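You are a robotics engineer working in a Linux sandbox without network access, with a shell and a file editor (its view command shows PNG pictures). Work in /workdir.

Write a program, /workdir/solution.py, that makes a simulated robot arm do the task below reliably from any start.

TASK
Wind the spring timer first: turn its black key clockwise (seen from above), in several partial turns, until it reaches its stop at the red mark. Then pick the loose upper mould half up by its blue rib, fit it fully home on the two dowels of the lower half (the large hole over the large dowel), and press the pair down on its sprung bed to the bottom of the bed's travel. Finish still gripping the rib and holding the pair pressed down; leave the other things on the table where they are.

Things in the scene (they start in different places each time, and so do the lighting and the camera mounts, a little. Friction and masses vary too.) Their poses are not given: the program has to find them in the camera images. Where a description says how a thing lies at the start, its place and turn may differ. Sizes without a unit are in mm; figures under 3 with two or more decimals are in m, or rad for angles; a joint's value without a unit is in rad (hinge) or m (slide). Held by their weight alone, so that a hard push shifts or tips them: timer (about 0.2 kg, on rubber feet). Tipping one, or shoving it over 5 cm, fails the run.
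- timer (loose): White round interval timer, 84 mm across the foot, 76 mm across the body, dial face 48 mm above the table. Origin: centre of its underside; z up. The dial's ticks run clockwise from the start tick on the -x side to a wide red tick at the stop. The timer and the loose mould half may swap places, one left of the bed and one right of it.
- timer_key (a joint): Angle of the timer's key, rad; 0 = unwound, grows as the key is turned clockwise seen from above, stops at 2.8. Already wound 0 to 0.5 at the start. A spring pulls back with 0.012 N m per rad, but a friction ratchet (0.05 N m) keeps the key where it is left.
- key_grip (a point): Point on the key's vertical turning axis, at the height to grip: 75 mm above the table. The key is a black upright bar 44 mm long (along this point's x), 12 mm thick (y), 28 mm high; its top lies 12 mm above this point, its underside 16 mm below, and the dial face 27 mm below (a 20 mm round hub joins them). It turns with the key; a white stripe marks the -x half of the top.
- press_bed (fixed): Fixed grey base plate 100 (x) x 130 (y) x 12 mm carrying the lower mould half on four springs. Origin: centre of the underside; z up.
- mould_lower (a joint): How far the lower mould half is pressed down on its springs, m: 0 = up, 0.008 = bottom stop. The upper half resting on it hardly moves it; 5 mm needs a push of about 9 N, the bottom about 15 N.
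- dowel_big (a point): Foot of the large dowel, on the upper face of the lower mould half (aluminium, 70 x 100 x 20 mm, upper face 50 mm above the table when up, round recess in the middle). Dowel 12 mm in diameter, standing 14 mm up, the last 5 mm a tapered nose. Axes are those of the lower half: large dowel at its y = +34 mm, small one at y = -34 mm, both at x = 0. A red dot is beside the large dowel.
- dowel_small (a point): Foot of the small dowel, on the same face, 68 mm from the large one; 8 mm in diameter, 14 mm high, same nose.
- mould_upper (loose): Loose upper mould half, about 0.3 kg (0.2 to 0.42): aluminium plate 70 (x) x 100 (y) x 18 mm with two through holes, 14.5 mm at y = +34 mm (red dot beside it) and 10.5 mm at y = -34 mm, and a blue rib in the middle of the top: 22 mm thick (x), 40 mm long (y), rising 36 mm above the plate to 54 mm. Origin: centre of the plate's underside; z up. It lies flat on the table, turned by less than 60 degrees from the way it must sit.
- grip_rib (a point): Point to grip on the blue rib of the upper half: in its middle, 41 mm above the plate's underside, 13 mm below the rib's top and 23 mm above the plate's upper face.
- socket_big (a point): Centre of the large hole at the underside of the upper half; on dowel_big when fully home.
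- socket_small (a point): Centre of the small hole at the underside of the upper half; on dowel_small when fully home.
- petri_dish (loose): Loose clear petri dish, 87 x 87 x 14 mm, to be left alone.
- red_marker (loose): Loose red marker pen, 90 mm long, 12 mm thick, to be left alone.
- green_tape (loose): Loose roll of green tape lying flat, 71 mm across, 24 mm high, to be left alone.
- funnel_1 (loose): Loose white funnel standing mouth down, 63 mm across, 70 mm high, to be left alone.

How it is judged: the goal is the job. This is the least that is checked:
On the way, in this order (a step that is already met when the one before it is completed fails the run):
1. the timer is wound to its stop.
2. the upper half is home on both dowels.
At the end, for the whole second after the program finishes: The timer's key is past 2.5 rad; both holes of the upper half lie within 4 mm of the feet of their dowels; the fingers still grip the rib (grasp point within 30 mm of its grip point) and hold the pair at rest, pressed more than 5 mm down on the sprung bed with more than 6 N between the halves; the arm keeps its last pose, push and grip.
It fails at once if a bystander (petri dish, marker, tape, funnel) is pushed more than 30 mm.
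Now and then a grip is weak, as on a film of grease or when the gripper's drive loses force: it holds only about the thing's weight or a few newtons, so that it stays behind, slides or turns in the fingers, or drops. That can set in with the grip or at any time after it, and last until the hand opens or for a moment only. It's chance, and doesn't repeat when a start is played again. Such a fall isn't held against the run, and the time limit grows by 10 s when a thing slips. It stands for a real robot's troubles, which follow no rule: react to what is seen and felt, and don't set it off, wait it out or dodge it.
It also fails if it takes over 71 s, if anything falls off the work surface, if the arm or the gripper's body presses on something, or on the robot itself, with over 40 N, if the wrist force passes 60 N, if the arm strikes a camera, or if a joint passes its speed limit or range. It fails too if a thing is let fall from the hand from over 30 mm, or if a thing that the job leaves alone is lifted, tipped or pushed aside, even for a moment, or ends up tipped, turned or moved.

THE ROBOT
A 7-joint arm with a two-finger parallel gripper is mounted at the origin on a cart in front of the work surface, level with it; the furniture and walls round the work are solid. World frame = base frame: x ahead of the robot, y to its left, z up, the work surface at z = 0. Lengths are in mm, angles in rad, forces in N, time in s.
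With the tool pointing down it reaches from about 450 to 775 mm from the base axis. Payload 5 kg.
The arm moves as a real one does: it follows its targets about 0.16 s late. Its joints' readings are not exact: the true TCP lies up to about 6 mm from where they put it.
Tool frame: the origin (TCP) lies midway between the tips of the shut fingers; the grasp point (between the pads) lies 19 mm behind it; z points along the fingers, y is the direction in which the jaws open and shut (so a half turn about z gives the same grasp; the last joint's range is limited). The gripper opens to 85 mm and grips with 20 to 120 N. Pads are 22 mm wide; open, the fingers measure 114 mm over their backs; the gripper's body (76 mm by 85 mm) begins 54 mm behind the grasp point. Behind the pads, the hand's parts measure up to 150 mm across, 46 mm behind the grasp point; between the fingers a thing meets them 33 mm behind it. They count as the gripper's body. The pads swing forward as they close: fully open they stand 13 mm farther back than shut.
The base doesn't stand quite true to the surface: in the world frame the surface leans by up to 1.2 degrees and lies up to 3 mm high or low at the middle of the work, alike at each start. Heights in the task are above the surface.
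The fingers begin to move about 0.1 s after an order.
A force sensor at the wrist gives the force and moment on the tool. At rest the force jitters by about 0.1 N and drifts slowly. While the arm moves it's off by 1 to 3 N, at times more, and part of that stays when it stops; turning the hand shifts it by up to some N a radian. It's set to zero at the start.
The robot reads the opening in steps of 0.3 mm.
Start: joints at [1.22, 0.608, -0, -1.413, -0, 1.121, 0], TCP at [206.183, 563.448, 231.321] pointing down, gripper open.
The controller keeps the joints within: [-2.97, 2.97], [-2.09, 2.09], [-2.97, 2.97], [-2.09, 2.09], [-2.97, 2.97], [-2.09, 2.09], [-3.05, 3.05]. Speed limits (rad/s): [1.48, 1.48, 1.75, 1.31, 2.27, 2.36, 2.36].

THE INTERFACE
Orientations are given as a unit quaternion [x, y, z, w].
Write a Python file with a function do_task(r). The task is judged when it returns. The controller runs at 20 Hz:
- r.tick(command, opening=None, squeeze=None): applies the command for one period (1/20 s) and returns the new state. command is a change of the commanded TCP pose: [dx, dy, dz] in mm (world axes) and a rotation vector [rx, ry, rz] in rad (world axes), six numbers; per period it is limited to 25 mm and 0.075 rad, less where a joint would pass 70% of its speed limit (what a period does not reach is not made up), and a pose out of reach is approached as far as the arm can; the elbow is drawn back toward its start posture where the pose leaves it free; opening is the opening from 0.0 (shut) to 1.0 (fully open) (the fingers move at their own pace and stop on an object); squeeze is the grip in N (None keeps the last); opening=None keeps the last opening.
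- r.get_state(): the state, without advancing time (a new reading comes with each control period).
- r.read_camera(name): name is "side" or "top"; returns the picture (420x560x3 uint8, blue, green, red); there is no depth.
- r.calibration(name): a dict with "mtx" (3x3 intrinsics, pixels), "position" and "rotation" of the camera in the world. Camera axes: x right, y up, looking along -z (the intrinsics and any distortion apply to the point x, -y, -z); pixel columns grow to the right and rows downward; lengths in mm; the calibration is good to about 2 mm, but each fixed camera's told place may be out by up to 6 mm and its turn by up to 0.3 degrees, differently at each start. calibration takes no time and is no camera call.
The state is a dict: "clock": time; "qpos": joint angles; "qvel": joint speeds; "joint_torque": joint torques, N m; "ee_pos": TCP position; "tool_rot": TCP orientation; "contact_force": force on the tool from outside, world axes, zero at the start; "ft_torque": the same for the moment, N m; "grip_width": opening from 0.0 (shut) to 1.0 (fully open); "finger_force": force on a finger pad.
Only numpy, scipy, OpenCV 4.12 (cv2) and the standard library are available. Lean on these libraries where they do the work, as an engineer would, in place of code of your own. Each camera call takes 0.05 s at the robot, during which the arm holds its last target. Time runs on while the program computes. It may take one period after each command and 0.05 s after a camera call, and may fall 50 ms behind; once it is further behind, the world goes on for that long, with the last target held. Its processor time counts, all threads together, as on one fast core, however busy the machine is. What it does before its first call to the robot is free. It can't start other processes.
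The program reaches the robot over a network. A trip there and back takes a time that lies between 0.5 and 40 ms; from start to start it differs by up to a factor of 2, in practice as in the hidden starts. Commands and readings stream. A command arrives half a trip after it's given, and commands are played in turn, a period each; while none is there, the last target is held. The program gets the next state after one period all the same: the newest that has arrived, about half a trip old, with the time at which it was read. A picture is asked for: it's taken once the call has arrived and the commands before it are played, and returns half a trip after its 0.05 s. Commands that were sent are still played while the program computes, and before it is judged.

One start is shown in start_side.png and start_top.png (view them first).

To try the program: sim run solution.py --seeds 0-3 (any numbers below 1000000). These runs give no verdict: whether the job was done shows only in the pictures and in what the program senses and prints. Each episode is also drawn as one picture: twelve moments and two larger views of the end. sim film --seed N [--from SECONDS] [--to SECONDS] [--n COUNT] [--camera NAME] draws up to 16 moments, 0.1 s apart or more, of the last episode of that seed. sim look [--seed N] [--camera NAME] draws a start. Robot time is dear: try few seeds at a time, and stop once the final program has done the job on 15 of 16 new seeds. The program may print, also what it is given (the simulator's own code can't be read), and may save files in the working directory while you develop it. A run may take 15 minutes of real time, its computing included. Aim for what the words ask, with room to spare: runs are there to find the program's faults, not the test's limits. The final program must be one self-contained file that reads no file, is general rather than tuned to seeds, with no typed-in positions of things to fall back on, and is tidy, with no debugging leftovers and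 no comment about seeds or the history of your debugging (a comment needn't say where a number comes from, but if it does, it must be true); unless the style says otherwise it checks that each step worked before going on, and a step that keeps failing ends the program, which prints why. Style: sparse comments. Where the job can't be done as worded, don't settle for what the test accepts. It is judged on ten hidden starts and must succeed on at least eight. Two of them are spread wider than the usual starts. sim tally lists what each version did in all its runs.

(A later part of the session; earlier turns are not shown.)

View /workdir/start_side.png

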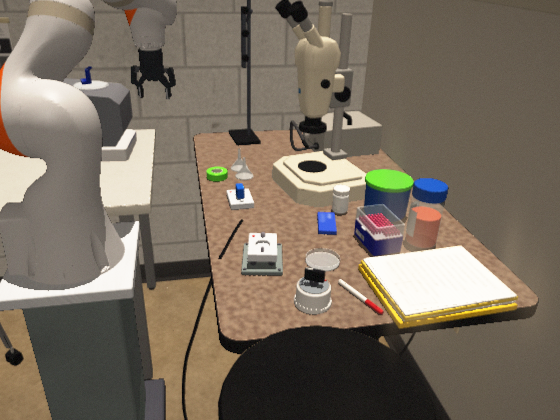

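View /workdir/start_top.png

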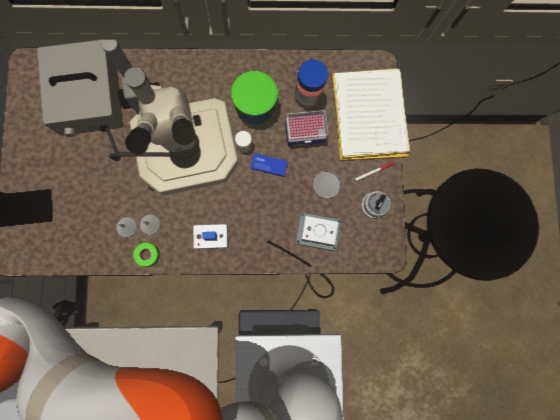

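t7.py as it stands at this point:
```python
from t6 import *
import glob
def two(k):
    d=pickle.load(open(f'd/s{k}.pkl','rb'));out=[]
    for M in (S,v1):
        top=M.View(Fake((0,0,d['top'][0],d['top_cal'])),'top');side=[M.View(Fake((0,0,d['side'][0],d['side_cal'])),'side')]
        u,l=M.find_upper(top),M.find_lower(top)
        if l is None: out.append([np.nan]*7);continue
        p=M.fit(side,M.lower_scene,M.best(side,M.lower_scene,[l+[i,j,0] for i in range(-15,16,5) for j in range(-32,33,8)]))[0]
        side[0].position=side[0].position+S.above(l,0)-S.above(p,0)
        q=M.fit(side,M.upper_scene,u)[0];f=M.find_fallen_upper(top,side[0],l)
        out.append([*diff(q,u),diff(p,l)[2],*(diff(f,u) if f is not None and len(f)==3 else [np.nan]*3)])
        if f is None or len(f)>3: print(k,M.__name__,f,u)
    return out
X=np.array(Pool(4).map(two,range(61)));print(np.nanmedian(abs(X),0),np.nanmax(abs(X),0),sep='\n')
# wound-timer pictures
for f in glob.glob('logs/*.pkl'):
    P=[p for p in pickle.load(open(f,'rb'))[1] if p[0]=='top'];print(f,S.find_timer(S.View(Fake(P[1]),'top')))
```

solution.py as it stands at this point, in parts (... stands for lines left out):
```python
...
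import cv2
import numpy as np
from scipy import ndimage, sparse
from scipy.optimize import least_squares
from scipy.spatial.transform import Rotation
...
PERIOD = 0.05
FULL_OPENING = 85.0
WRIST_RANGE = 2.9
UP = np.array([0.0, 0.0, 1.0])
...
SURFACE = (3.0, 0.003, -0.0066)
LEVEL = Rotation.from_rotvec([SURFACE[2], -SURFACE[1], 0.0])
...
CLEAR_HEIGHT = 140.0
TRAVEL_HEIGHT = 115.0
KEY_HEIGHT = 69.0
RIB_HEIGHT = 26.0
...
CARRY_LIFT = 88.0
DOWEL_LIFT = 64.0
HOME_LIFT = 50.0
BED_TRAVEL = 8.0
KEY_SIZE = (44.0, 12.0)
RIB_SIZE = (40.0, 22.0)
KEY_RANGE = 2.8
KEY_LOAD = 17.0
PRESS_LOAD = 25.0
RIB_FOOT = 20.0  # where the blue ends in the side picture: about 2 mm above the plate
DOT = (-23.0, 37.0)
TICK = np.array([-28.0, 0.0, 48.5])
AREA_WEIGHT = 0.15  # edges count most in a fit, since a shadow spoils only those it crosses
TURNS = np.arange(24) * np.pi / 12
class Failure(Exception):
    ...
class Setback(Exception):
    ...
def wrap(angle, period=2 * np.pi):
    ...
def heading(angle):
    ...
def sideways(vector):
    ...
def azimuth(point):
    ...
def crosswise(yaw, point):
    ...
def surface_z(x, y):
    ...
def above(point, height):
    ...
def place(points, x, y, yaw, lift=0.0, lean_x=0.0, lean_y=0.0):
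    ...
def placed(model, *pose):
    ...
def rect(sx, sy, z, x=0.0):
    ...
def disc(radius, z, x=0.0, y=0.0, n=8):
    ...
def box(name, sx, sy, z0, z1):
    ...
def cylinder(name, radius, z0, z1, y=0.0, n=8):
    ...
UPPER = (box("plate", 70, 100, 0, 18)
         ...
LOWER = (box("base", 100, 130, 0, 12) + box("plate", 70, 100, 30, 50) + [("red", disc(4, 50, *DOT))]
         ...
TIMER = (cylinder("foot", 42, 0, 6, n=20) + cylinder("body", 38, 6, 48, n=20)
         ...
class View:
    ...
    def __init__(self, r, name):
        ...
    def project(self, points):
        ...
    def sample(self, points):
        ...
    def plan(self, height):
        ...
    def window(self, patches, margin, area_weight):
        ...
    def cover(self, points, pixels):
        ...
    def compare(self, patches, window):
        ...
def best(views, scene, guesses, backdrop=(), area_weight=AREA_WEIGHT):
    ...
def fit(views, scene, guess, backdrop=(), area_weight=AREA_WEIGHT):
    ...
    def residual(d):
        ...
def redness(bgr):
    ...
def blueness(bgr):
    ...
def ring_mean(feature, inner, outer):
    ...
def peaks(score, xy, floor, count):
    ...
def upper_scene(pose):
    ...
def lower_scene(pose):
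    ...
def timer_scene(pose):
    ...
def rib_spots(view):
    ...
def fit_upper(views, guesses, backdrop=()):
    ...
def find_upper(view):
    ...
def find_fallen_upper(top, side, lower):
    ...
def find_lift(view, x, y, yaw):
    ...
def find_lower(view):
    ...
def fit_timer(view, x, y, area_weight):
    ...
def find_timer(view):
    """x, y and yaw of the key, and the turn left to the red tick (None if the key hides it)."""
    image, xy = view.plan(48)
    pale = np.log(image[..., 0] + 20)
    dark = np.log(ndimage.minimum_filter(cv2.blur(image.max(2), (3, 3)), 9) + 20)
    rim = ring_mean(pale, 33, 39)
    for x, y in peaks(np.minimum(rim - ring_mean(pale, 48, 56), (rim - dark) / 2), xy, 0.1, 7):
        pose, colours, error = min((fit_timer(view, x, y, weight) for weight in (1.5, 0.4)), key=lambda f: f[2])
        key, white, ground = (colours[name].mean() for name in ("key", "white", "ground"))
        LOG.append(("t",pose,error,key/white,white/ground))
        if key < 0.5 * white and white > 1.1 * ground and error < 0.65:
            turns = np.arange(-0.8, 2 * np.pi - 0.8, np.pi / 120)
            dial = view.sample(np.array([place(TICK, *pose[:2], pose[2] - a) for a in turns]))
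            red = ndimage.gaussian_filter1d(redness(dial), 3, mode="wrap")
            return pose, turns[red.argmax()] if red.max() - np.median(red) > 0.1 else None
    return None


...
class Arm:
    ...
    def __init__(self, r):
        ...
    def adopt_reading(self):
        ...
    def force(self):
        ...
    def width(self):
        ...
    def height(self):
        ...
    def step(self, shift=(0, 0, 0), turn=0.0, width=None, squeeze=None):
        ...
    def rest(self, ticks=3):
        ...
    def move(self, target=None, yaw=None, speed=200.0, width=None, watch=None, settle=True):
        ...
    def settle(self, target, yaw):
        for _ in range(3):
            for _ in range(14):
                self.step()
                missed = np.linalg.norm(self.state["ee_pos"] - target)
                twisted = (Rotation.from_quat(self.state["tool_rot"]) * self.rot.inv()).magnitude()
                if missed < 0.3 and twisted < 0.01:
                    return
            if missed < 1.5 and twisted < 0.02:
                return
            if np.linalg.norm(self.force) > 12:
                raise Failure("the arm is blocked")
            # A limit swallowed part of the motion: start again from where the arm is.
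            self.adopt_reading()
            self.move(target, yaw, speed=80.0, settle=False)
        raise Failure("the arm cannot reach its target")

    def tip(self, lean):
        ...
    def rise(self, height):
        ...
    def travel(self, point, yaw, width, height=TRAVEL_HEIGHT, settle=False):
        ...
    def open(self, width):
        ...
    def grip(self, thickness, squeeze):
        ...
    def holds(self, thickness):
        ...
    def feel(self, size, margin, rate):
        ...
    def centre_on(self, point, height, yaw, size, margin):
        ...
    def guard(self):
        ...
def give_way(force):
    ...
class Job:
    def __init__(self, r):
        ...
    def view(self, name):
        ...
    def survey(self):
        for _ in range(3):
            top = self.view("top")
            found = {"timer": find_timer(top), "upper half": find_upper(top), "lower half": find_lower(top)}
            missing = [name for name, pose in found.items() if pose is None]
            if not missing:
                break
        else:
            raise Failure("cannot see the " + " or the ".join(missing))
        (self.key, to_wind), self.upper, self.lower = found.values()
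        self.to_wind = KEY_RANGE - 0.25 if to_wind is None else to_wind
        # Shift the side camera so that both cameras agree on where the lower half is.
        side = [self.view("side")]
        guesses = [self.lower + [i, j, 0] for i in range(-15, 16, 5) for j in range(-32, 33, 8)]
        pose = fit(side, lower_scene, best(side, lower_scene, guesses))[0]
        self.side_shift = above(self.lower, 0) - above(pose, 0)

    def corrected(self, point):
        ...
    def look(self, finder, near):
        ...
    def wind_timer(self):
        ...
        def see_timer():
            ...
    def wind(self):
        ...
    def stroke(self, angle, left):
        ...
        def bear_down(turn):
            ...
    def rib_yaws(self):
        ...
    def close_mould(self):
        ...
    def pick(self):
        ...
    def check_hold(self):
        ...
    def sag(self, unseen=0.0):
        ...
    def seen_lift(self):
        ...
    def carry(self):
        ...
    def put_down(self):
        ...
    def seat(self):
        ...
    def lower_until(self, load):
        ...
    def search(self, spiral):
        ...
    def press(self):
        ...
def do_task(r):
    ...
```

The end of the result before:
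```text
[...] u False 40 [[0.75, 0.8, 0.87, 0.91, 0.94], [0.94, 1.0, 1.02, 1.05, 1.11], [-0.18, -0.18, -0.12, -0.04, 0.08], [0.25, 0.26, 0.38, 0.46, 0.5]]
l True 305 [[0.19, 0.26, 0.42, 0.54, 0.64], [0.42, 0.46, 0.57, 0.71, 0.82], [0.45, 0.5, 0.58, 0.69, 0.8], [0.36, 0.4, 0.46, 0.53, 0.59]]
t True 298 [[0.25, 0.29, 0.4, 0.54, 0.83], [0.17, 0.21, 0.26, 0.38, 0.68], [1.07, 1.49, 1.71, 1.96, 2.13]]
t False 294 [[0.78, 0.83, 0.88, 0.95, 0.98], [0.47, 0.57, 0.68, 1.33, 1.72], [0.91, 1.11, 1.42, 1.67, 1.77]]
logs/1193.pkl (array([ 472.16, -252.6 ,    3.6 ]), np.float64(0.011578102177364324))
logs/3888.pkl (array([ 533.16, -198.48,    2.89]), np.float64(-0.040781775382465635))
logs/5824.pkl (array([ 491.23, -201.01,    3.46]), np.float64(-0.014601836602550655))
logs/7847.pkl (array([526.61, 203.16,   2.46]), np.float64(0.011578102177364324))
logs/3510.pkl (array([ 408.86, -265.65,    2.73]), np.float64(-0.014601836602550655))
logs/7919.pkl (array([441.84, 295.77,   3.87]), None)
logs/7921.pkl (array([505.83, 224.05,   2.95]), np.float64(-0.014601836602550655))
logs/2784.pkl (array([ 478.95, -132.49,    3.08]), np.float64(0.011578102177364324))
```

```bash
cd /workdir; python3 - <<'E'
import pickle,numpy as np
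np.set_printoptions(suppress=True,precision=2,linewidth=200)
A=pickle.load(open('A.pkl','rb'))
for k in sorted({i//4 for i in [1,11,23,78,93,118,183,209,219,236]}):
    print(k,A[k][3][2],[ (e[1]-A[k][3][2],np.array(e[2:])) for e in A[k][2] if e[0]=='t' and np.linalg.norm(e[1][:2]-A[k][3][2][:2])<30 and e[2]>.6])
E
```

```text
0 [ 472.35 -251.53    0.18] [(array([-1.96,  5.35,  2.88]), array([0.72, 0.54, 1.07]))]
2 [ 530.57 -198.15    5.45] [(array([-1.88,  2.53, -0.  ]), array([0.68, 0.37, 1.43]))]
5 [ 483.09 -132.42    5.57] []
19 [ 472.64 -265.46    0.69] [(array([-5.83, 12.82,  3.26]), array([0.85, 0.55, 1.08]))]
23 [ 494.47 -233.08    0.63] [(array([-1.78,  4.35,  2.81]), array([0.73, 0.48, 1.33])), (array([-1.44,  3.88,  2.87]), array([0.76, 0.51, 1.44]))]
29 [ 609.5  -282.9    -0.18] [(array([ 0.29, -0.48,  3.16]), array([0.6 , 0.45, 1.65])), (array([-4.62,  6.75,  2.94]), array([0.79, 0.71, 0.91]))]
45 [414.27 260.5    5.77] []
52 [461.03 288.75   5.8 ] []
54 [ 446.   -281.13    5.53] []
59 [ 436.14 -304.9     0.31] [(array([-0.87,  6.22, -0.38]), array([0.83, 0.68, 1.08])), (array([-0.68,  5.87,  2.77]), array([0.76, 0.6 , 1.18])), (array([-2.07, 13.92,  3.41]), array([0.85, 0.57, 1.14]))]
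```

```bash
cd /workdir; export OMP_NUM_THREADS=1; sed -i 's/view.plan(48)/view.plan(36)/' solution.py; python3 t6.py | grep -vE "^[ul] "; python3 t7.py | tail -8
```

```text
time 0.8057122419999985
missing [] rem [2.81 2.45 2.45 2.5  2.26 2.42 2.26 2.63 2.68 2.39 2.5  2.6  2.66 2.29 2.66 2.37 2.81 2.66 2.34 2.84 2.52 2.71 2.42 2.71 2.39 2.58 2.58 2.47 2.47 2.42 2.52 2.37 2.39 2.66 2.68 2.76 2.6  2.55 2.52
 2.68 2.68 2.79 2.29 2.68 2.68 2.45 2.52 2.47 2.73 2.66 2.58 2.45 2.52 2.42 2.45 2.39 2.32 2.45 2.63 2.79 2.34]
vs old
  0 nan [] mean [ 0.1  -0.04  0.04] sd [0.12 0.2  0.12] max [0.44 0.59 0.6 ] [41 28 46]
  1 nan [12 15] mean [-0.18  0.14  0.08] sd [0.37 0.52 0.16] max [1.39 1.56 0.95] [28 25 17]
  2 nan [] mean [ 0.06 -0.21 -0.29] sd [0.25 0.32 1.12] max [0.9  1.24 4.42] [17 25 19]
  3 nan [12 15] mean [-0.14 -0.26 -0.01] sd [0.26 0.57 0.32] max [1.49 2.58 1.28] [24 46 24]
shadow
  0 nan [] mean [-0.01  0.01  0.01] sd [0.07 0.1  0.1 ] max [0.27 0.45 0.46] [119 213  62]
  1 nan [] mean [-0.   -0.   -0.01] sd [0.1  0.12 0.09] max [0.49 0.61 0.44] [113 240 103]
  2 nan [  1  23  78  93  94 118 183 219 236 237 238] mean [-0.   -0.   -0.02] sd [0.1  0.1  0.67] max [0.43 0.44 3.13] [161 184 233]
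  3 nan [] mean [-0.01 -0.03 -0.  ] sd [0.08 0.2  0.1 ] max [0.32 0.72 0.49] [243  87 115]
t True 301 [[0.26, 0.29, 0.4, 0.54, 0.79], [0.17, 0.21, 0.26, 0.38, 0.6], [1.07, 1.49, 1.71, 1.96, 2.13]]
t False 267 [[0.69, 0.83, 0.88, 0.95, 0.97], [0.35, 0.57, 0.7, 1.25, 2.03], [0.91, 1.11, 1.44, 1.68, 1.77]]
logs/1193.pkl (array([ 472.15, -252.64,    3.6 ]), np.float64(0.011578102177364324))
logs/3888.pkl (array([ 533.17, -198.52,    2.9 ]), np.float64(-0.040781775382465635))
logs/5824.pkl (array([ 491.23, -201.01,    3.46]), np.float64(-0.014601836602550655))
logs/7847.pkl (array([526.62, 203.16,   2.46]), np.float64(0.011578102177364324))
logs/3510.pkl (array([ 408.86, -265.65,    2.73]), np.float64(-0.014601836602550655))
logs/7919.pkl (array([441.84, 295.77,   3.87]), None)
logs/7921.pkl (array([505.83, 224.05,   2.95]), np.float64(-0.014601836602550655))
logs/2784.pkl (array([ 478.96, -132.5 ,    3.08]), np.float64(0.011578102177364324))
```

```bash
cd /workdir; python3 - <<'E'
import re
s=open('solution.py').read()
def rep(a,b):
    global s
    assert a in s,a
    s=s.replace(a,b)
s=re.sub(r'\n *LOG\.append.*','',s);rep("LOG=[]\n","")
rep('''        for _ in range(3):
            top = self.view("top")
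''','''        for radius in (None, 530, 470):
            if radius:
                # Moving the arm moves its shadow.
                self.arm.move(above(radius * heading(1.25), CLEAR_HEIGHT))
            top = self.view("top")
''')
open('solution.py','w').write(s)
h=open('hack.py').read()
h=h[:h.index("MODES=")]+'''MODES={'3510':('left',),'7847':('off',-11,6),'7921':('perch',3,20,.1,66)}
_pick=Job.pick
def pick(s):
    print('pick',s.upper); _pick(s); a=s.arm
    if mode(s)[0]=='left' and not hasattr(s,'q'):
        s.q=1; a.move(a.pos+[0,0,22]); a.move(a.pos+[-15,20,0],a.yaw+.3); a.open(85); raise Setback('injected release')
Job.pick=pick
'''
open('hack.py','w').write(h)
E
cat solution.py tail.py hack.py > devh.py; sim run devh.py --seeds 3,5,6; sim run solution.py --seeds 106; sed -n '1,/^class Arm/p' solution.py | sed -n '135,400p'; awk 'length>120' solution.py
```

```text
seed 3: ran (48.18 s, 0.92 s of it while the program computed)
  peaks (forces smoothed over 0.04 s; joint_speed as a share of its limit): {'wrist_N': 23.47, 'joint_speed': 0.49}
  printed:
    log 3510
    21.1 Timer wound: stop felt, -0.01 rad from the mark.
    21.1 pick [448.02 231.95   1.71]
    30.3 Mould: injected release
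    33.1 pick [433.75 251.66   2.  ]
    46.9 Mould home and pressed 8.0 mm down with 25 N.
    46.9 Done: the timer is wound and the mould is held pressed down.
seed 5: stopped at 71.00 s: out of time (71.0 s, 0.92 s of it while the program computed)
  peaks (forces smoothed over 0.04 s; joint_speed as a share of its limit): {'wrist_N': 23.46, 'joint_speed': 0.48}
  printed:
    log 7847
    19.8 Timer wound: stop felt, 0.01 rad from the mark.
    19.8 pick [ 422.9  -187.56    5.75]
    44.2 Mould: the holes do not find the dowels
    47.3 pick [ 422.37 -184.21    5.74]
    66.8 Mould: gripping the rib afresh
seed 6: ran (51.0 s, 1.15 s of it while the program computed)
  peaks (forces smoothed over 0.04 s; joint_speed as a share of its limit): {'wrist_N': 22.21, 'joint_speed': 0.5}
  printed:
    log 7921
    19.8 Timer wound: stop felt, -0.01 rad from the mark.
    19.8 pick [ 536.96 -276.16    2.39]
    34.5 Mould: injected release
    37.4 pick [ 451.92 -108.26    6.14   60.97    0.24   -0.04]
    49.7 Mould home and pressed 7.0 mm down with 24 N.
    49.7 Done: the timer is wound and the mould is held pressed down.
seed 3 drawn, picture: /workdir/pics/film_86_3.png
seed 5 drawn, picture: /workdir/pics/film_86_5.png
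seed 6 drawn, picture: /workdir/pics/film_86_6.png
3 run
seed 106: ran (38.35 s, 0.41 s of it while the program computed)
  peaks (forces smoothed over 0.04 s; joint_speed as a share of its limit): {'wrist_N': 23.52, 'joint_speed': 0.54}
  printed:
    Timer wound: stop felt, 0.01 rad from the mark.
    Mould home and pressed 8.0 mm down with 25 N.
    Done: the timer is wound and the mould is held pressed down.
seed 106 drawn, picture: /workdir/pics/film_87_106.png
1 run
        self.image = r.read_camera(name).astype(np.float32)
        self.mtx = np.asarray(calibration["mtx"])
        self.position = np.asarray(calibration["position"])
        self.axes = Rotation.from_quat(calibration["rotation"]).as_matrix() * [1, -1, -1]

    def project(self, points):
        p = (points - self.position) @ self.axes @ self.mtx.T
        return p[..., :2] / p[..., 2:]

    def sample(self, points):
        uv = self.project(points).astype(np.float32)
        colours = cv2.remap(self.image, uv.reshape(len(uv), -1, 2), None, cv2.INTER_LINEAR)
        return colours.reshape(*uv.shape[:-1], 3)

    def plan(self, height):
        """The work area as a map with 2 mm cells at a height above the surface, and each cell's x, y."""
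        x, y = np.mgrid[250.0:830:2, -600.0:600:2]
        return self.sample(np.dstack([x, y, surface_z(x, y) + height])), np.dstack([x, y])

    def window(self, patches, margin, area_weight):
        """The pixels round some patches, a filter for their edges and areas, and the filtered log picture."""
        mask = np.zeros(self.image.shape[:2], np.uint8)
        hull = cv2.convexHull(self.project(np.vstack([p for _, p in patches])).round().astype(np.int32))
        cv2.fillConvexPoly(mask, hull, 1)
        cv2.polylines(mask, [hull], True, 1, 2 * margin + 1)
        rows, columns = np.nonzero(mask)
        index = np.full((mask.shape[0] + 2, mask.shape[1] + 2), -1)
        index[rows, columns] = np.arange(len(rows))
        own = sparse.identity(len(rows), format="csr")
        neighbours = index[rows + 2, columns], index[rows, columns + 2]
        steps = sparse.vstack([own[other[other >= 0]] - own[other >= 0] for other in neighbours] + [area_weight * own])
        return np.c_[columns, rows].astype(np.float32), steps, steps @ np.log(self.image[rows, columns] + 30)

    def cover(self, points, pixels):
        hull = cv2.convexHull(self.project(points).astype(np.float32))[:, 0]
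        edge = np.roll(hull, -1, axis=0) - hull
        normal = edge[:, ::-1] * np.float32([1, -1]) / (np.hypot(*edge.T)[:, None] + 1e-9)
        outside = (normal @ pixels.T - (normal * hull).sum(1)[:, None]).max(0)
        return np.clip(0.5 - outside / 1.5, 0, 1)

    def compare(self, patches, window):
        """Paint the patches in the colours that match best; return the residual and those colours."""
        pixels, steps, seen = window
        clear, share = np.ones(len(pixels), np.float32), {}
        for name, points in patches[::-1]:
            part = clear * self.cover(points, pixels)
            share[name] = share.get(name, 0) + part
            clear = clear - part
        share["ground"] = clear
        basis = steps @ np.column_stack(list(share.values()))
        colours = np.linalg.solve(basis.T @ basis + 1e-5 * np.eye(len(share)), basis.T @ seen)
        return seen - basis @ colours, dict(zip(share, np.exp(np.clip(colours, np.log(30), 6)) - 30))


def best(views, scene, guesses, backdrop=(), area_weight=AREA_WEIGHT):
    patches = [patch for guess in guesses for patch in scene(guess)]
    windows = [view.window(patches, 2, area_weight) for view in views]
    return min(guesses, key=lambda guess: sum(np.square(view.compare([*backdrop, *scene(guess)], window)[0]).sum()
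                                              for view, window in zip(views, windows)))


def fit(views, scene, guess, backdrop=(), area_weight=AREA_WEIGHT):
    """Refine a pose; return it with the first view's colours and the share of its edges left unexplained."""
    guess = np.array(guess, float)
    steps = np.array([1, 1, 0.02, 1, 0.02, 0.02])[:len(guess)]
    windows = [view.window(scene(guess), 3, area_weight) for view in views]

    def residual(d):
        patches = [*backdrop, *scene(guess + (d - 100) * steps)]
        return np.concatenate([view.compare(patches, window)[0].ravel() for view, window in zip(views, windows)])

    # diff_step is relative: centring the unknowns on 100 makes it a fifth of each step.
    result = least_squares(residual, np.full(len(guess), 100.0), diff_step=0.002, loss="soft_l1",
                           f_scale=0.15, xtol=2e-4, max_nfev=15)
    pose = guess + (result.x - 100) * steps
    rest, colours = views[0].compare([*backdrop, *scene(pose)], windows[0])
    edges = slice(-len(windows[0][0]))
    return pose, colours, np.square(rest[edges]).sum() / np.square(windows[0][2][edges]).sum()


def redness(bgr):
    return (bgr[..., 2] - np.maximum(bgr[..., 0], bgr[..., 1])) / (bgr.max(-1) + 20)


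def blueness(bgr):
    return (bgr[..., 0] - bgr[..., 2]) / (bgr.max(-1) + 20)


def ring_mean(feature, inner, outer):
    n = outer // 2
    radius = 2 * np.hypot(*np.mgrid[-n:n + 1, -n:n + 1])
    kernel = ((radius >= inner) & (radius <= outer)).astype(np.float32)
    return cv2.filter2D(feature, -1, kernel / kernel.sum())


def peaks(score, xy, floor, count):
    radius = np.hypot(xy[..., 0], xy[..., 1])
    found = (score == ndimage.maximum_filter(score, 15)) & (score > floor) & (radius > 350) & (radius < 830)
    return xy[found][np.argsort(-score[found])[:count]]


def upper_scene(pose):
    return placed(UPPER, *pose)


def lower_scene(pose):
    return placed(LOWER, *pose)


def timer_scene(pose):
    return placed(TIMER, *pose)


def rib_spots(view):
    image, xy = view.plan(45)
    blue = (blueness(image) > 0.35).astype(np.float32)
    return peaks(ring_mean(blue, 0, 16) - ring_mean(blue, 28, 42), xy, 0.5, 3)


def fit_upper(views, guesses, backdrop=()):
    pose = fit(views, upper_scene, best(views, upper_scene, guesses, backdrop), backdrop)[0]
    flipped = pose + np.pi * (np.arange(len(pose)) == 2)
    pose = max(pose, flipped, key=lambda p: redness(views[0].sample(place(disc(2, 18, *DOT), *p))).max())
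    pose, colours, error = fit(views, upper_scene, pose, backdrop)
    plate = colours["plate"]
    pale = plate[0] > 1.2 * colours["ground"][0] and abs(blueness(plate)) < 0.3
    return pose if pale and blueness(colours["rib"]) > 0.3 and error < 0.65 else None


def find_upper(view):
    """x, y and yaw of the upper half lying flat on the table."""
    for x, y in rib_spots(view):
        pose = fit_upper([view], [(x, y, a) for a in TURNS[:12]])
        if pose is not None:
            return pose
    return None


def find_fallen_upper(top, side, lower):
    """x, y and yaw of the upper half, with its lift and lean too if it is not flat on the table."""
    for spot in rib_spots(top):
        sight = (top.position - above(spot, 45))[:2] / (top.position[2] - 45)
        guesses = [(*(spot + lift * sight), a, lift, 0, 0) for lift in (0, 15, 30, 50, 64) for a in TURNS[:12]]
        pose = fit_upper([top, side], guesses, lower_scene(lower))
        if pose is not None and -7 < pose[3] < DOWEL_LIFT + 10 and np.hypot(*pose[4:]) < 0.75:
            flat = pose[3] < 7 and np.hypot(*pose[4:]) < 0.1
            return fit([top], upper_scene, pose[:3])[0] if flat else pose
    return None


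def find_lift(view, x, y, yaw):
    """Height of the held half's underside over x, y, from the blue rib's foot; None if it is not there."""
    ahead = place(np.zeros(3), x, y, 0)
    towards = Rotation.from_euler("z", -yaw).apply(view.position - ahead)
    end = [(u, 20 * np.sign(towards[1]), RIB_FOOT) for u in np.linspace(-6, 6, 7)]
    flank = [(11 * np.sign(towards[0]), v, RIB_FOOT) for v in (-17, -16, -15, 15, 16, 17)]
    foot = place(np.array(end if abs(towards[1]) > 0.5 * abs(towards[0]) else flank), x, y, yaw)
    lifts = np.arange(20, 130, 0.5)
    seen = view.sample(foot + lifts[:, None, None] * UP).mean(1)
    blue = blueness(seen) > 0.3
    edges = [i for i in range(10, len(lifts) - 30) if blue[i + 8:i + 30].all() and not blue[i - 10]]
    rise = ndimage.gaussian_filter1d(seen[:, 0] - seen[:, 2], 4, order=1)
    return lifts[max(edges, key=lambda i: rise[i])] if edges else None


def find_lower(view):
    """x, y and yaw of the lower half: a pale face with a red dot in one corner, on a darker base."""
    image, xy = view.plan(50)
    red = np.maximum(redness(image), 0)
    outline = np.array([(x, y, 50.0) for x in np.linspace(-35, 35, 7) for y in np.linspace(-50, 50, 9)
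                        if (abs(x) == 35) != (abs(y) == 50)])
    outward = 6 * np.sign(outline) * (abs(outline) == [35, 50, 0])
    turns = np.arange(96) * np.pi / 48
    # The corner's dot fixes the place, so only the turn about it is searched.
    offsets = np.array([Rotation.from_euler("z", a).apply(np.r_[outline - outward, outline + outward, [[0, 0, 0]]]
                                                          - [*DOT, 0]) for a in turns])
    guesses = []
    for dot in peaks(ring_mean(red, 0, 3) - ring_mean(red, 7, 10), xy, 0.05, 20):
        pale = np.log(view.sample(above(dot, 0) + offsets[:, :-1]).min(2) + 30)
        contrast = np.percentile(np.subtract(*np.split(pale, 2, axis=1)), 25, axis=1)
        at = contrast.argmax()
        guesses.append((contrast[at], *(dot + offsets[at, -1, :2]), turns[at]))
    for _, *guess in sorted(guesses, reverse=True)[:4]:
        if blueness(view.sample(place(disc(8, 50), *guess))).mean() > 0.25:
            continue
        pose, colours, error = fit([view], lower_scene, guess)
        plate, base, dowel = (colours[name].mean() for name in ("plate", "base", "dowel"))
        if redness(colours["red"]) > 0.15 and max(base, dowel) < 0.9 * plate and error < 0.72:
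            return pose
    return None


def fit_timer(view, x, y, area_weight):
    """Close in by areas first: by edges alone the timer's rings would catch on one another."""
    guesses = [(x, y, a) for a in TURNS[:12]]
    for weight in (area_weight, AREA_WEIGHT):
        start = best([view], timer_scene, guesses, area_weight=weight)
        pose, colours, error = fit([view], timer_scene, start, area_weight=weight)
        guesses = [pose + [0, 0, a] for a in TURNS]
    return pose, colours, error


def find_timer(view):
    """x, y and yaw of the key, and the turn left to the red tick (None if the key hides it)."""
    image, xy = view.plan(36)
    pale = np.log(image[..., 0] + 20)
    dark = np.log(ndimage.minimum_filter(cv2.blur(image.max(2), (3, 3)), 9) + 20)
    rim = ring_mean(pale, 33, 39)
    for x, y in peaks(np.minimum(rim - ring_mean(pale, 48, 56), (rim - dark) / 2), xy, 0.1, 7):
        pose, colours, error = min((fit_timer(view, x, y, weight) for weight in (1.5, 0.4)), key=lambda f: f[2])
        key, white, ground = (colours[name].mean() for name in ("key", "white", "ground"))
        if key < 0.5 * white and white > 1.1 * ground and error < 0.65:
            turns = np.arange(-0.8, 2 * np.pi - 0.8, np.pi / 120)
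            dial = view.sample(np.array([place(TICK, *pose[:2], pose[2] - a) for a in turns]))
            red = ndimage.gaussian_filter1d(redness(dial), 3, mode="wrap")
            return pose, turns[red.argmax()] if red.max() - np.median(red) > 0.1 else None
    return None


# ---------------------------------------------------------------- arm

class Arm:
```

```bash
cd /workdir; sim run solution.py --seeds 300-307 | grep -v drawn
```

```text
seed 300: ran (37.39 s, 0.38 s of it while the program computed)
  peaks (forces smoothed over 0.04 s; joint_speed as a share of its limit): {'wrist_N': 23.94, 'joint_speed': 0.47}
  printed:
    Timer wound: stop felt, -0.01 rad from the mark.
    Mould home and pressed 7.0 mm down with 24 N.
    Done: the timer is wound and the mould is held pressed down.
seed 301: ran (45.63 s, 0.63 s of it while the program computed)
  peaks (forces smoothed over 0.04 s; joint_speed as a share of its limit): {'wrist_N': 23.46, 'joint_speed': 0.48}
  printed:
    Timer wound: stop felt, -0.05 rad from the mark.
    Mould: the rib has slipped out of the fingers
    Mould home and pressed 7.0 mm down with 24 N.
    Done: the timer is wound and the mould is held pressed down.
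seed 302: ran (38.13 s, 0.38 s of it while the program computed)
  peaks (forces smoothed over 0.04 s; joint_speed as a share of its limit): {'wrist_N': 22.03, 'joint_speed': 0.49}
  printed:
    Timer wound: stop felt, 0.01 rad from the mark.
    Mould home and pressed 7.0 mm down with 24 N.
    Done: the timer is wound and the mould is held pressed down.
seed 303: ran (40.34 s, 0.7 s of it while the program computed)
  peaks (forces smoothed over 0.04 s; joint_speed as a share of its limit): {'wrist_N': 23.62, 'joint_speed': 0.49}
  printed:
    Timer wound: stop felt, -0.01 rad from the mark.
    Mould home and pressed 7.0 mm down with 25 N.
    Done: the timer is wound and the mould is held pressed down.
seed 304: ran (37.13 s, 0.33 s of it while the program computed)
  peaks (forces smoothed over 0.04 s; joint_speed as a share of its limit): {'wrist_N': 24.26, 'joint_speed': 0.5}
  printed:
    Timer wound: stop felt, 0.01 rad from the mark.
    Mould home and pressed 7.5 mm down with 25 N.
    Done: the timer is wound and the mould is held pressed down.
seed 305: ran (49.39 s, 0.77 s of it while the program computed)
  peaks (forces smoothed over 0.04 s; joint_speed as a share of its limit): {'wrist_N': 22.81, 'joint_speed': 0.52}
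  printed:
    Timer wound: stop felt, -0.01 rad from the mark.
    Mould: the rib has slipped out of the fingers
    Mould home and pressed 8.0 mm down with 24 N.
    Done: the timer is wound and the mould is held pressed down.
seed 306: ran (39.3 s, 0.35 s of it while the program computed)
  peaks (forces smoothed over 0.04 s; joint_speed as a share of its limit): {'wrist_N': 23.85, 'joint_speed': 0.49}
  printed:
    Timer wound: stop felt, 0.01 rad from the mark.
    Mould home and pressed 7.5 mm down with 25 N.
    Done: the timer is wound and the mould is held pressed down.
seed 307: ran (40.18 s, 0.34 s of it while the program computed)
  peaks (forces smoothed over 0.04 s; joint_speed as a share of its limit): {'wrist_N': 24.02, 'joint_speed': 0.47}
  printed:
    Timer wound: stop felt, -0.01 rad from the mark.
    Mould home and pressed 7.5 mm down with 25 N.
    Done: the timer is wound and the mould is held pressed down.
8 run
```

```bash
cd /workdir; sim run solution.py --seeds 308-315; sim tally | tail -12
```

```text
seed 308: ran (40.63 s, 0.78 s of it while the program computed)
  peaks (forces smoothed over 0.04 s; joint_speed as a share of its limit): {'wrist_N': 25.14, 'joint_speed': 0.51}
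  printed:
    Timer wound: stop felt, -0.04 rad from the mark.
    Mould home and pressed 7.5 mm down with 24 N.
    Done: the timer is wound and the mould is held pressed down.
seed 309: ran (44.59 s, 0.62 s of it while the program computed)
  peaks (forces smoothed over 0.04 s; joint_speed as a share of its limit): {'wrist_N': 23.09, 'joint_speed': 0.47}
  printed:
    Timer wound: stop felt, 0.04 rad from the mark.
    Mould: the rib has slipped out of the fingers
    Mould home and pressed 8.0 mm down with 24 N.
    Done: the timer is wound and the mould is held pressed down.
seed 310: ran (38.33 s, 0.57 s of it while the program computed)
  peaks (forces smoothed over 0.04 s; joint_speed as a share of its limit): {'wrist_N': 25.5, 'joint_speed': 0.49}
  printed:
    Timer wound: stop felt, -0.10 rad from the mark.
    Mould home and pressed 7.0 mm down with 26 N.
    Done: the timer is wound and the mould is held pressed down.
seed 311: ran (37.08 s, 0.36 s of it while the program computed)
  peaks (forces smoothed over 0.04 s; joint_speed as a share of its limit): {'wrist_N': 23.1, 'joint_speed': 0.47}
  printed:
    Timer wound: stop felt, -0.01 rad from the mark.
    Mould home and pressed 6.5 mm down with 24 N.
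    Done: the timer is wound and the mould is held pressed down.
seed 312: ran (39.17 s, 0.7 s of it while the program computed)
  peaks (forces smoothed over 0.04 s; joint_speed as a share of its limit): {'wrist_N': 23.75, 'joint_speed': 0.48}
  printed:
    Timer wound: stop felt, 0.01 rad from the mark.
    Mould home and pressed 7.5 mm down with 25 N.
    Done: the timer is wound and the mould is held pressed down.
seed 313: ran (40.78 s, 0.38 s of it while the program computed)
  peaks (forces smoothed over 0.04 s; joint_speed as a share of its limit): {'wrist_N': 23.46, 'joint_speed': 0.51}
  printed:
    Timer wound: stop felt, -0.01 rad from the mark.
    Mould home and pressed 7.5 mm down with 25 N.
    Done: the timer is wound and the mould is held pressed down.
seed 314: ran (36.31 s, 0.37 s of it while the program computed)
  peaks (forces smoothed over 0.04 s; joint_speed as a share of its limit): {'wrist_N': 22.58, 'joint_speed': 0.52}
  printed:
    Timer wound: stop felt, -0.01 rad from the mark.
    Mould home and pressed 7.5 mm down with 25 N.
    Done: the timer is wound and the mould is held pressed down.
seed 315: ran (42.19 s, 0.44 s of it while the program computed)
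  peaks (forces smoothed over 0.04 s; joint_speed as a share of its limit): {'wrist_N': 22.35, 'joint_speed': 0.49}
  printed:
    Timer wound: stop felt, 0.01 rad from the mark.
    Mould home and pressed 6.5 mm down with 25 N.
    Done: the timer is wound and the mould is held pressed down.
seed 308 drawn, picture: /workdir/pics/film_103_308.png
seed 309 drawn, picture: /workdir/pics/film_103_309.png
seed 310 drawn, picture: /workdir/pics/film_103_310.png
seed 311 drawn, picture: /workdir/pics/film_103_311.png
seed 312 drawn, picture: /workdir/pics/film_103_312.png
seed 313 drawn, picture: /workdir/pics/film_103_313.png
seed 314 drawn, picture: /workdir/pics/film_103_314.png
seed 315 drawn, picture: /workdir/pics/film_103_315.png
8 run
version 1, grab.py: 12 runs, on seeds 0-11; peak wrist force 0 N, highest fall 0 mm, largest shift of a thing to be left alone 0 mm
version 2, exp1.py: 1 runs, on seeds 0; peak wrist force 61 N, highest fall 0 mm, largest shift of a thing to be left alone 0 mm
version 3, dev.py: 3 runs, on seeds 0-2; peak wrist force 20 N, highest fall 0 mm, largest shift of a thing to be left alone 0 mm
version 4, dev.py: 6 runs, on seeds 1,3-6,9; peak wrist force 26 N, highest fall 0 mm, largest shift of a thing to be left alone 0 mm
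version 5, devh.py: 4 runs, on seeds 4-6,9; peak wrist force 46 N, highest fall 7 mm, largest shift of a thing to be left alone 0 mm
version 6, solution.py: 8 runs, on seeds 100-107; peak wrist force 26 N, highest fall 0 mm, largest shift of a thing to be left alone 0 mm
version 7, grab.py: 49 runs, on seeds 106,200-247; peak wrist force 0 N, highest fall 0 mm, largest shift of a thing to be left alone 0 mm
version 8, devh.py: 3 runs, on seeds 3,5-6; peak wrist force 24 N, highest fall 0 mm, largest shift of a thing to be left alone 0 mm
version 9, solution.py as it stands: 17 runs, on seeds 106,300-315; peak wrist force 26 N, highest fall 38 mm, largest shift of a thing to be left alone 0 mm
```

```bash
cd /workdir; for s in 301 305 309; do sim film --seed $s --from 25.5 --to 31.5 --n 16 --camera side; done; python3 - <<'E'
import cv2,glob,numpy as np
T=[]
for s in range(300,316):
    im=cv2.imread(glob.glob(f'pics/film_*_{s}.png')[0]) if 0 else cv2.imread(sorted(glob.glob(f'pics/film_*_{s}.png'),key=lambda f:int(f.split('_')[1]))[0])
    T.append(cv2.resize(im[850:1030,800:1000],None,fx=2.2,fy=2.2,interpolation=2))
cv2.imwrite('T.png',np.vstack([np.hstack(T[i:i+4]) for i in range(0,16,4)]))
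E
grep -n "DBG\|LOG\|seed\|open(['\"]" solution.py; python3 -m pyflakes solution.py 2>&1 | head
```

View /workdir/T.png

```text
picture: /workdir/pics/part_0_301.png
picture: /workdir/pics/part_1_305.png
picture: /workdir/pics/part_2_309.png
```

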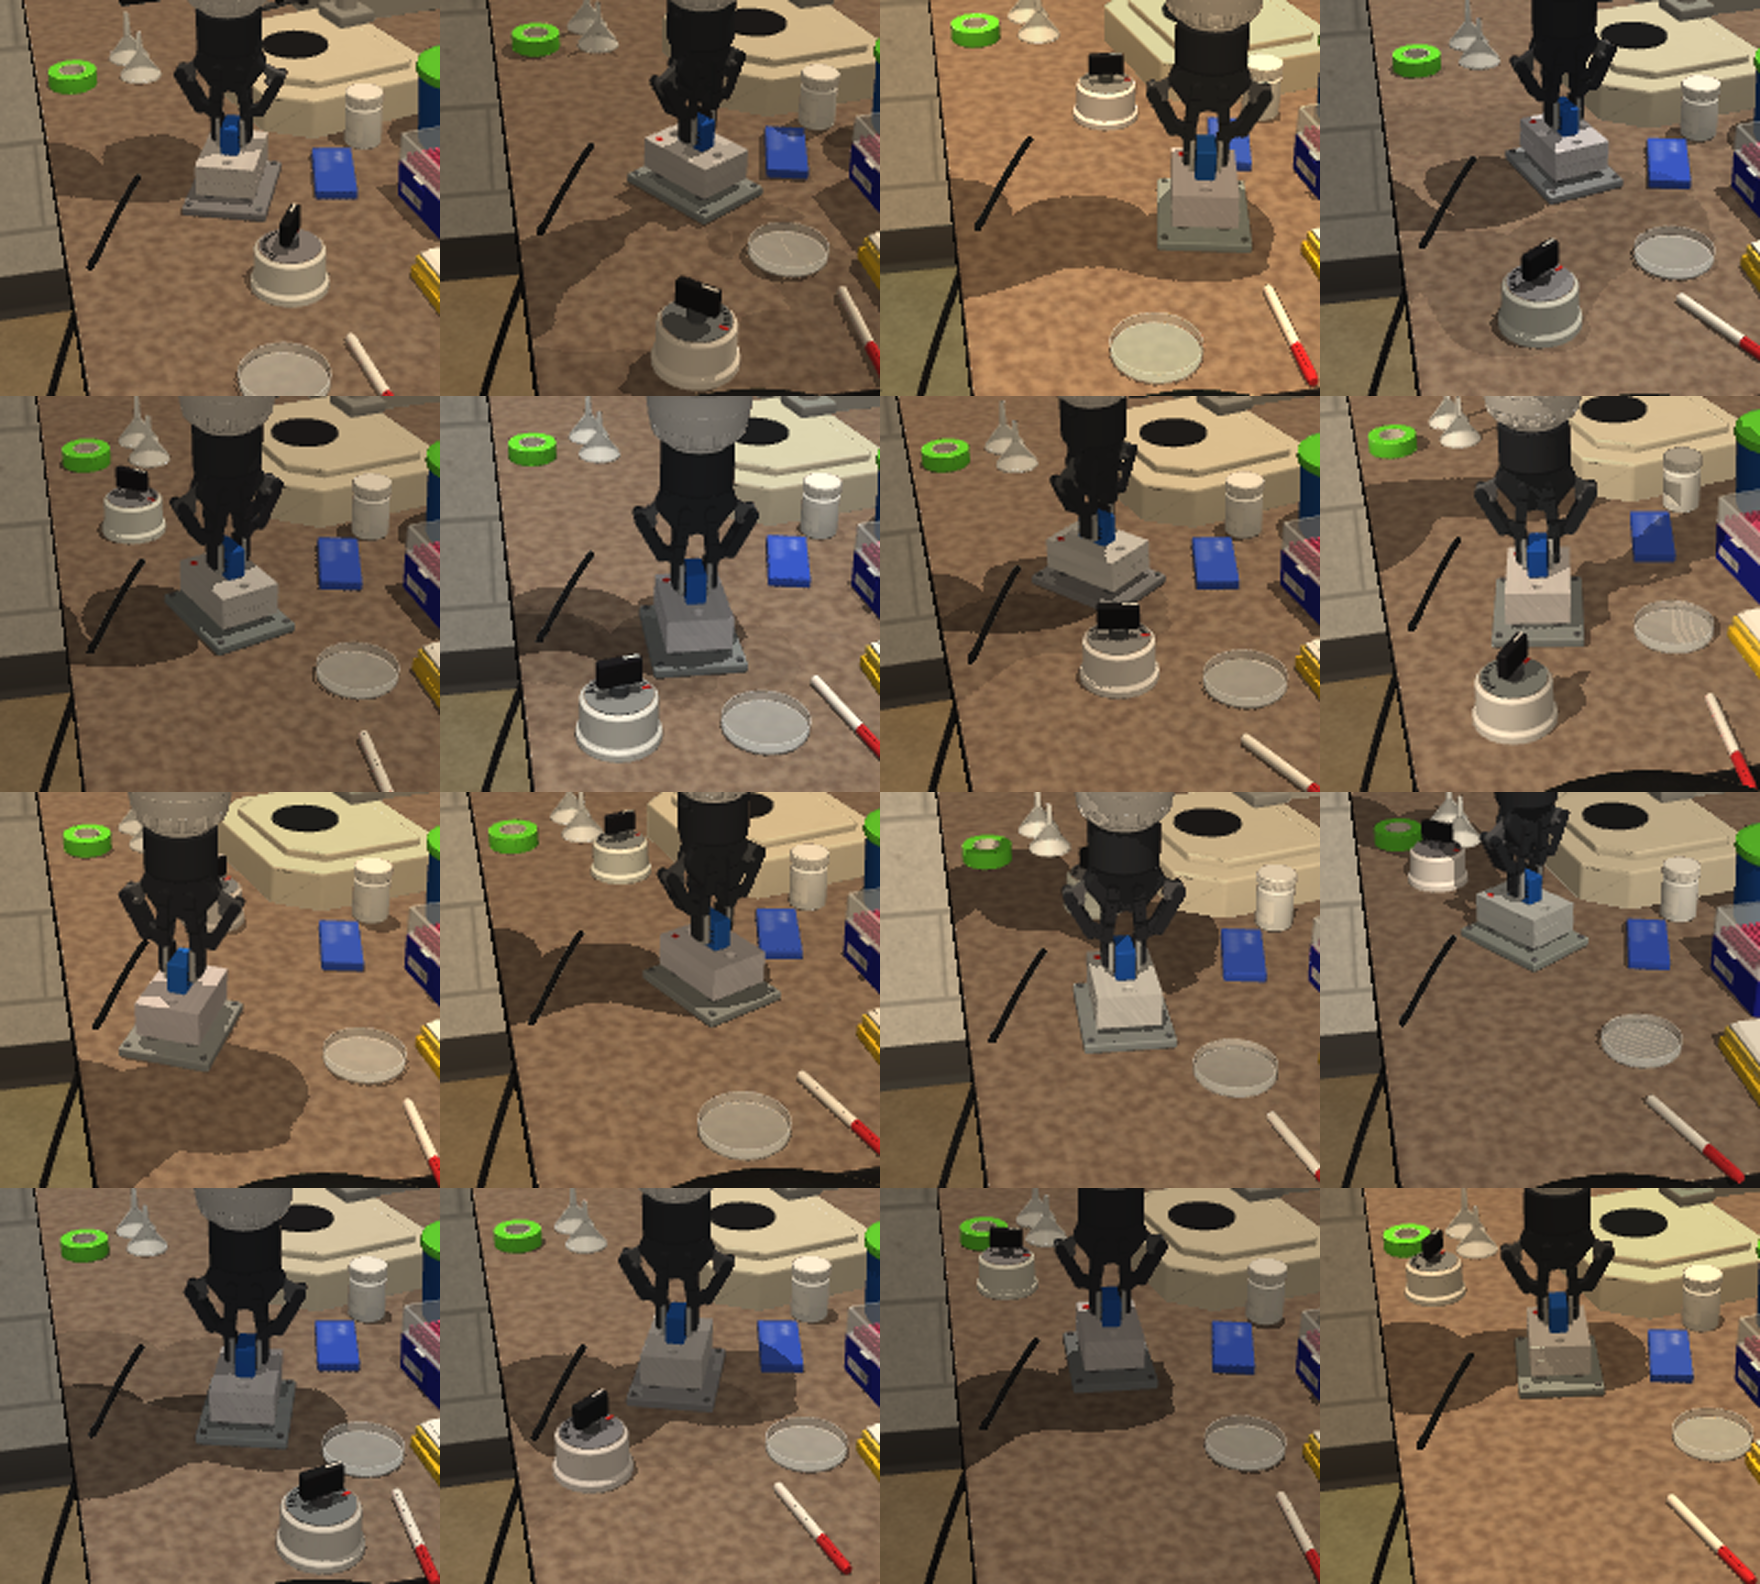

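View /workdir/pics/part_0_301.png

View /workdir/pics/part_1_305.png

View /workdir/pics/part_2_309.png

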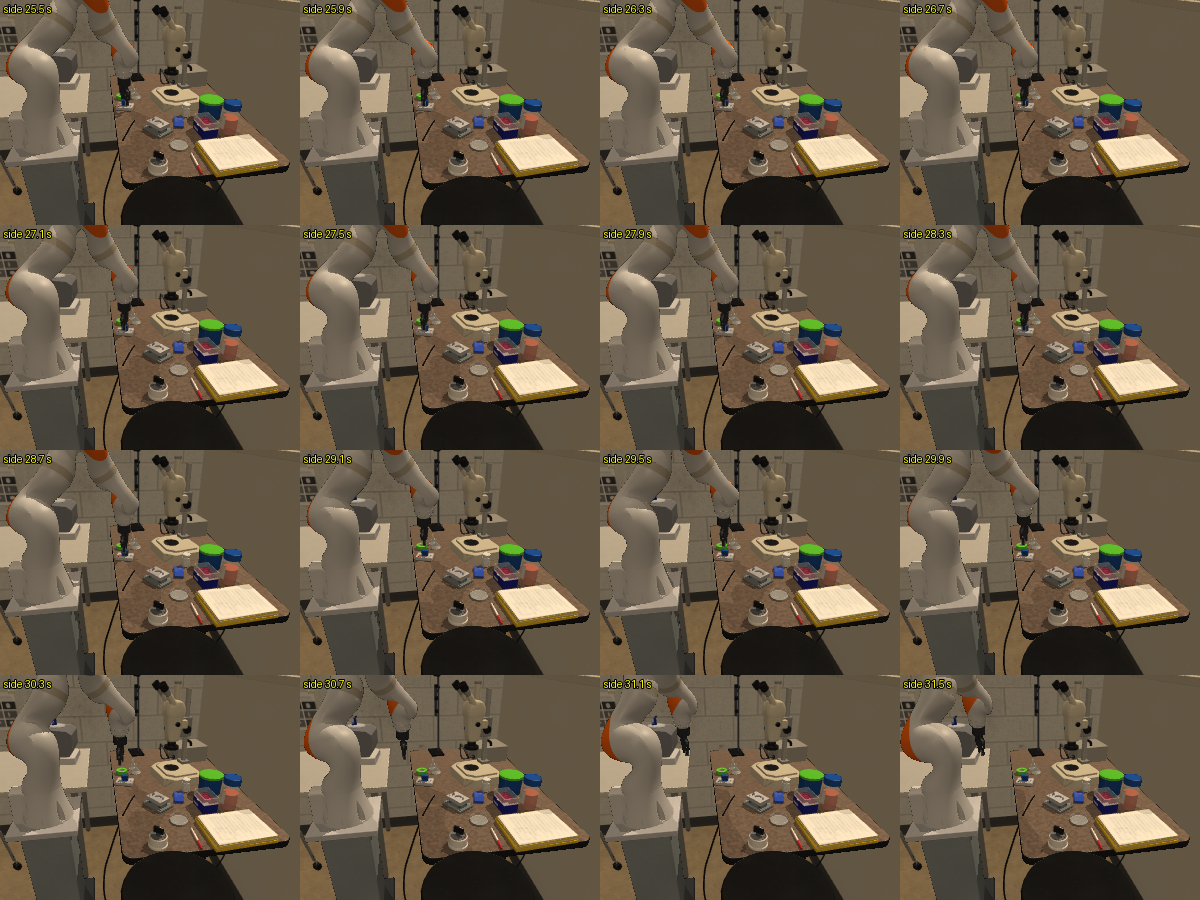

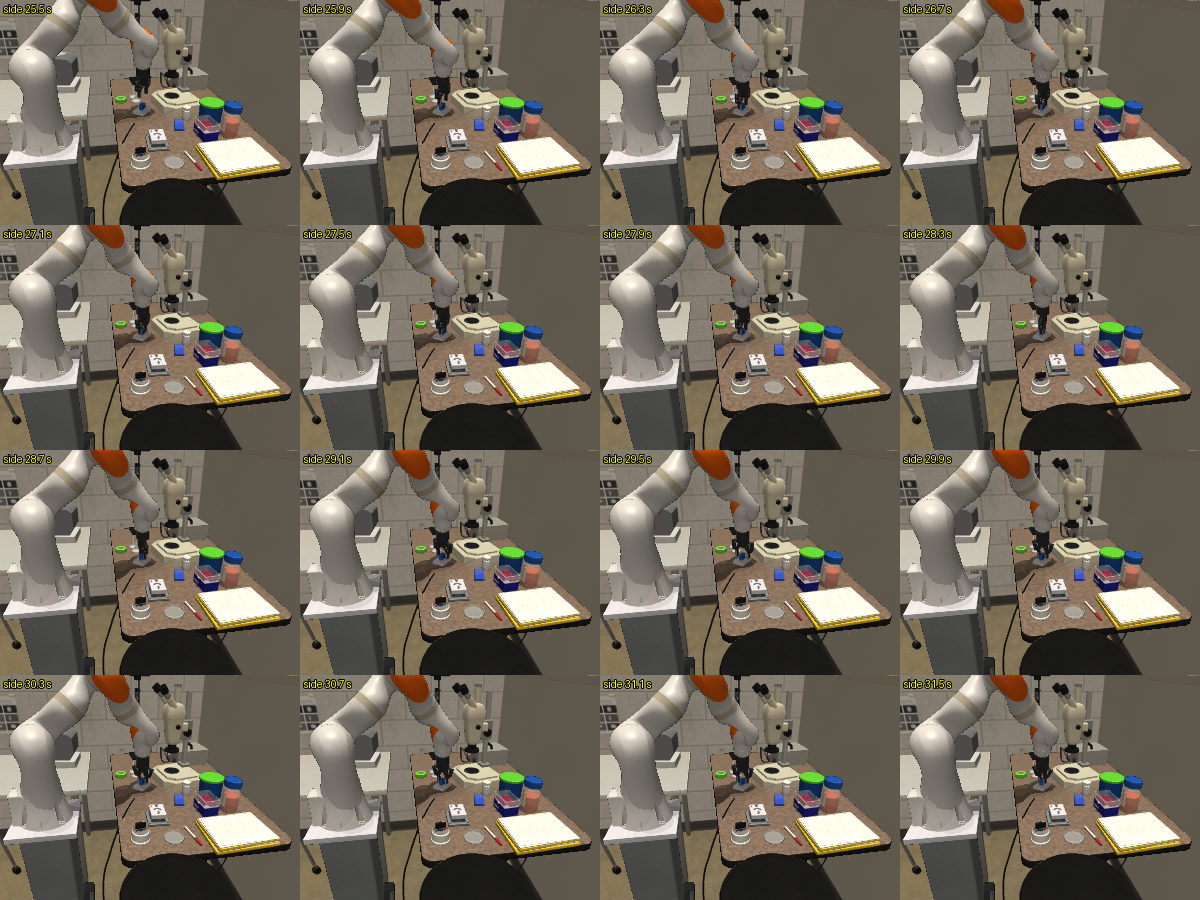

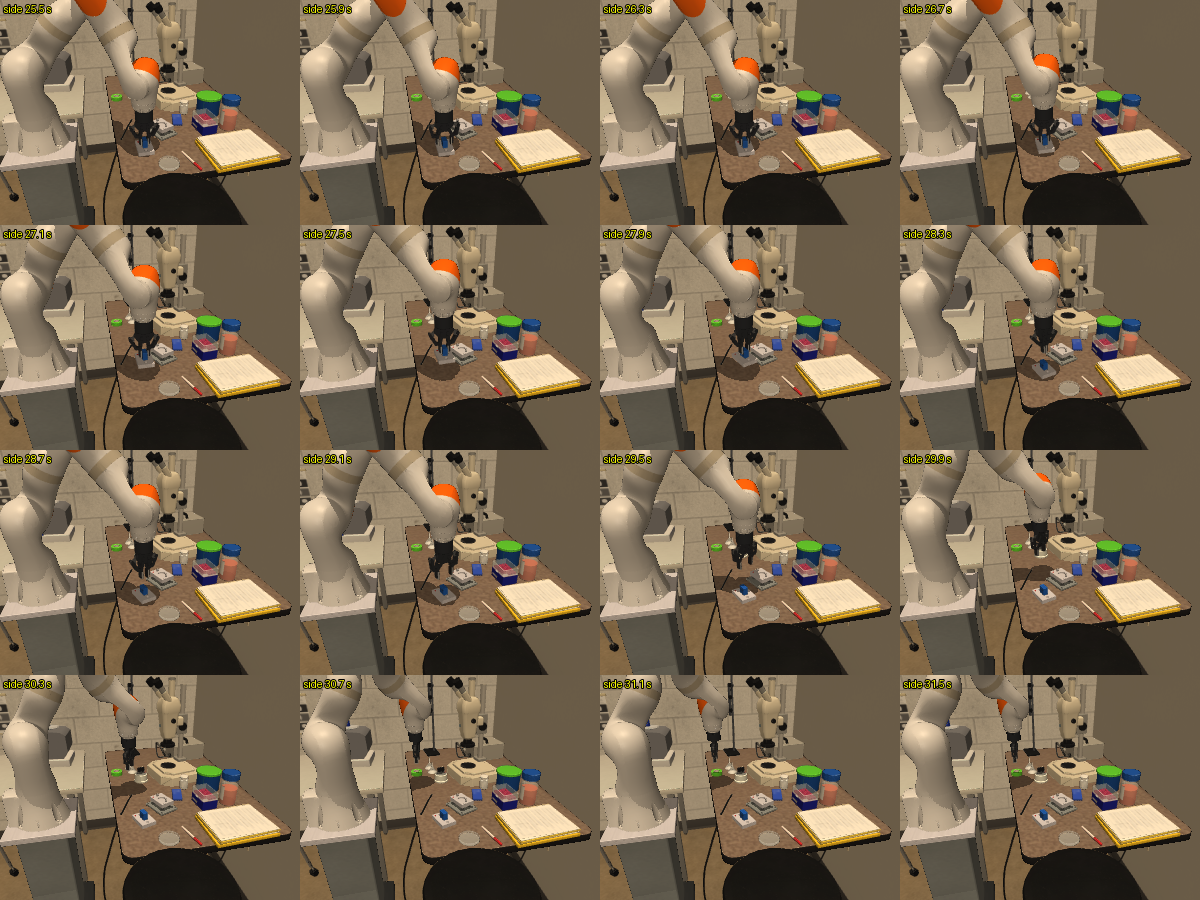

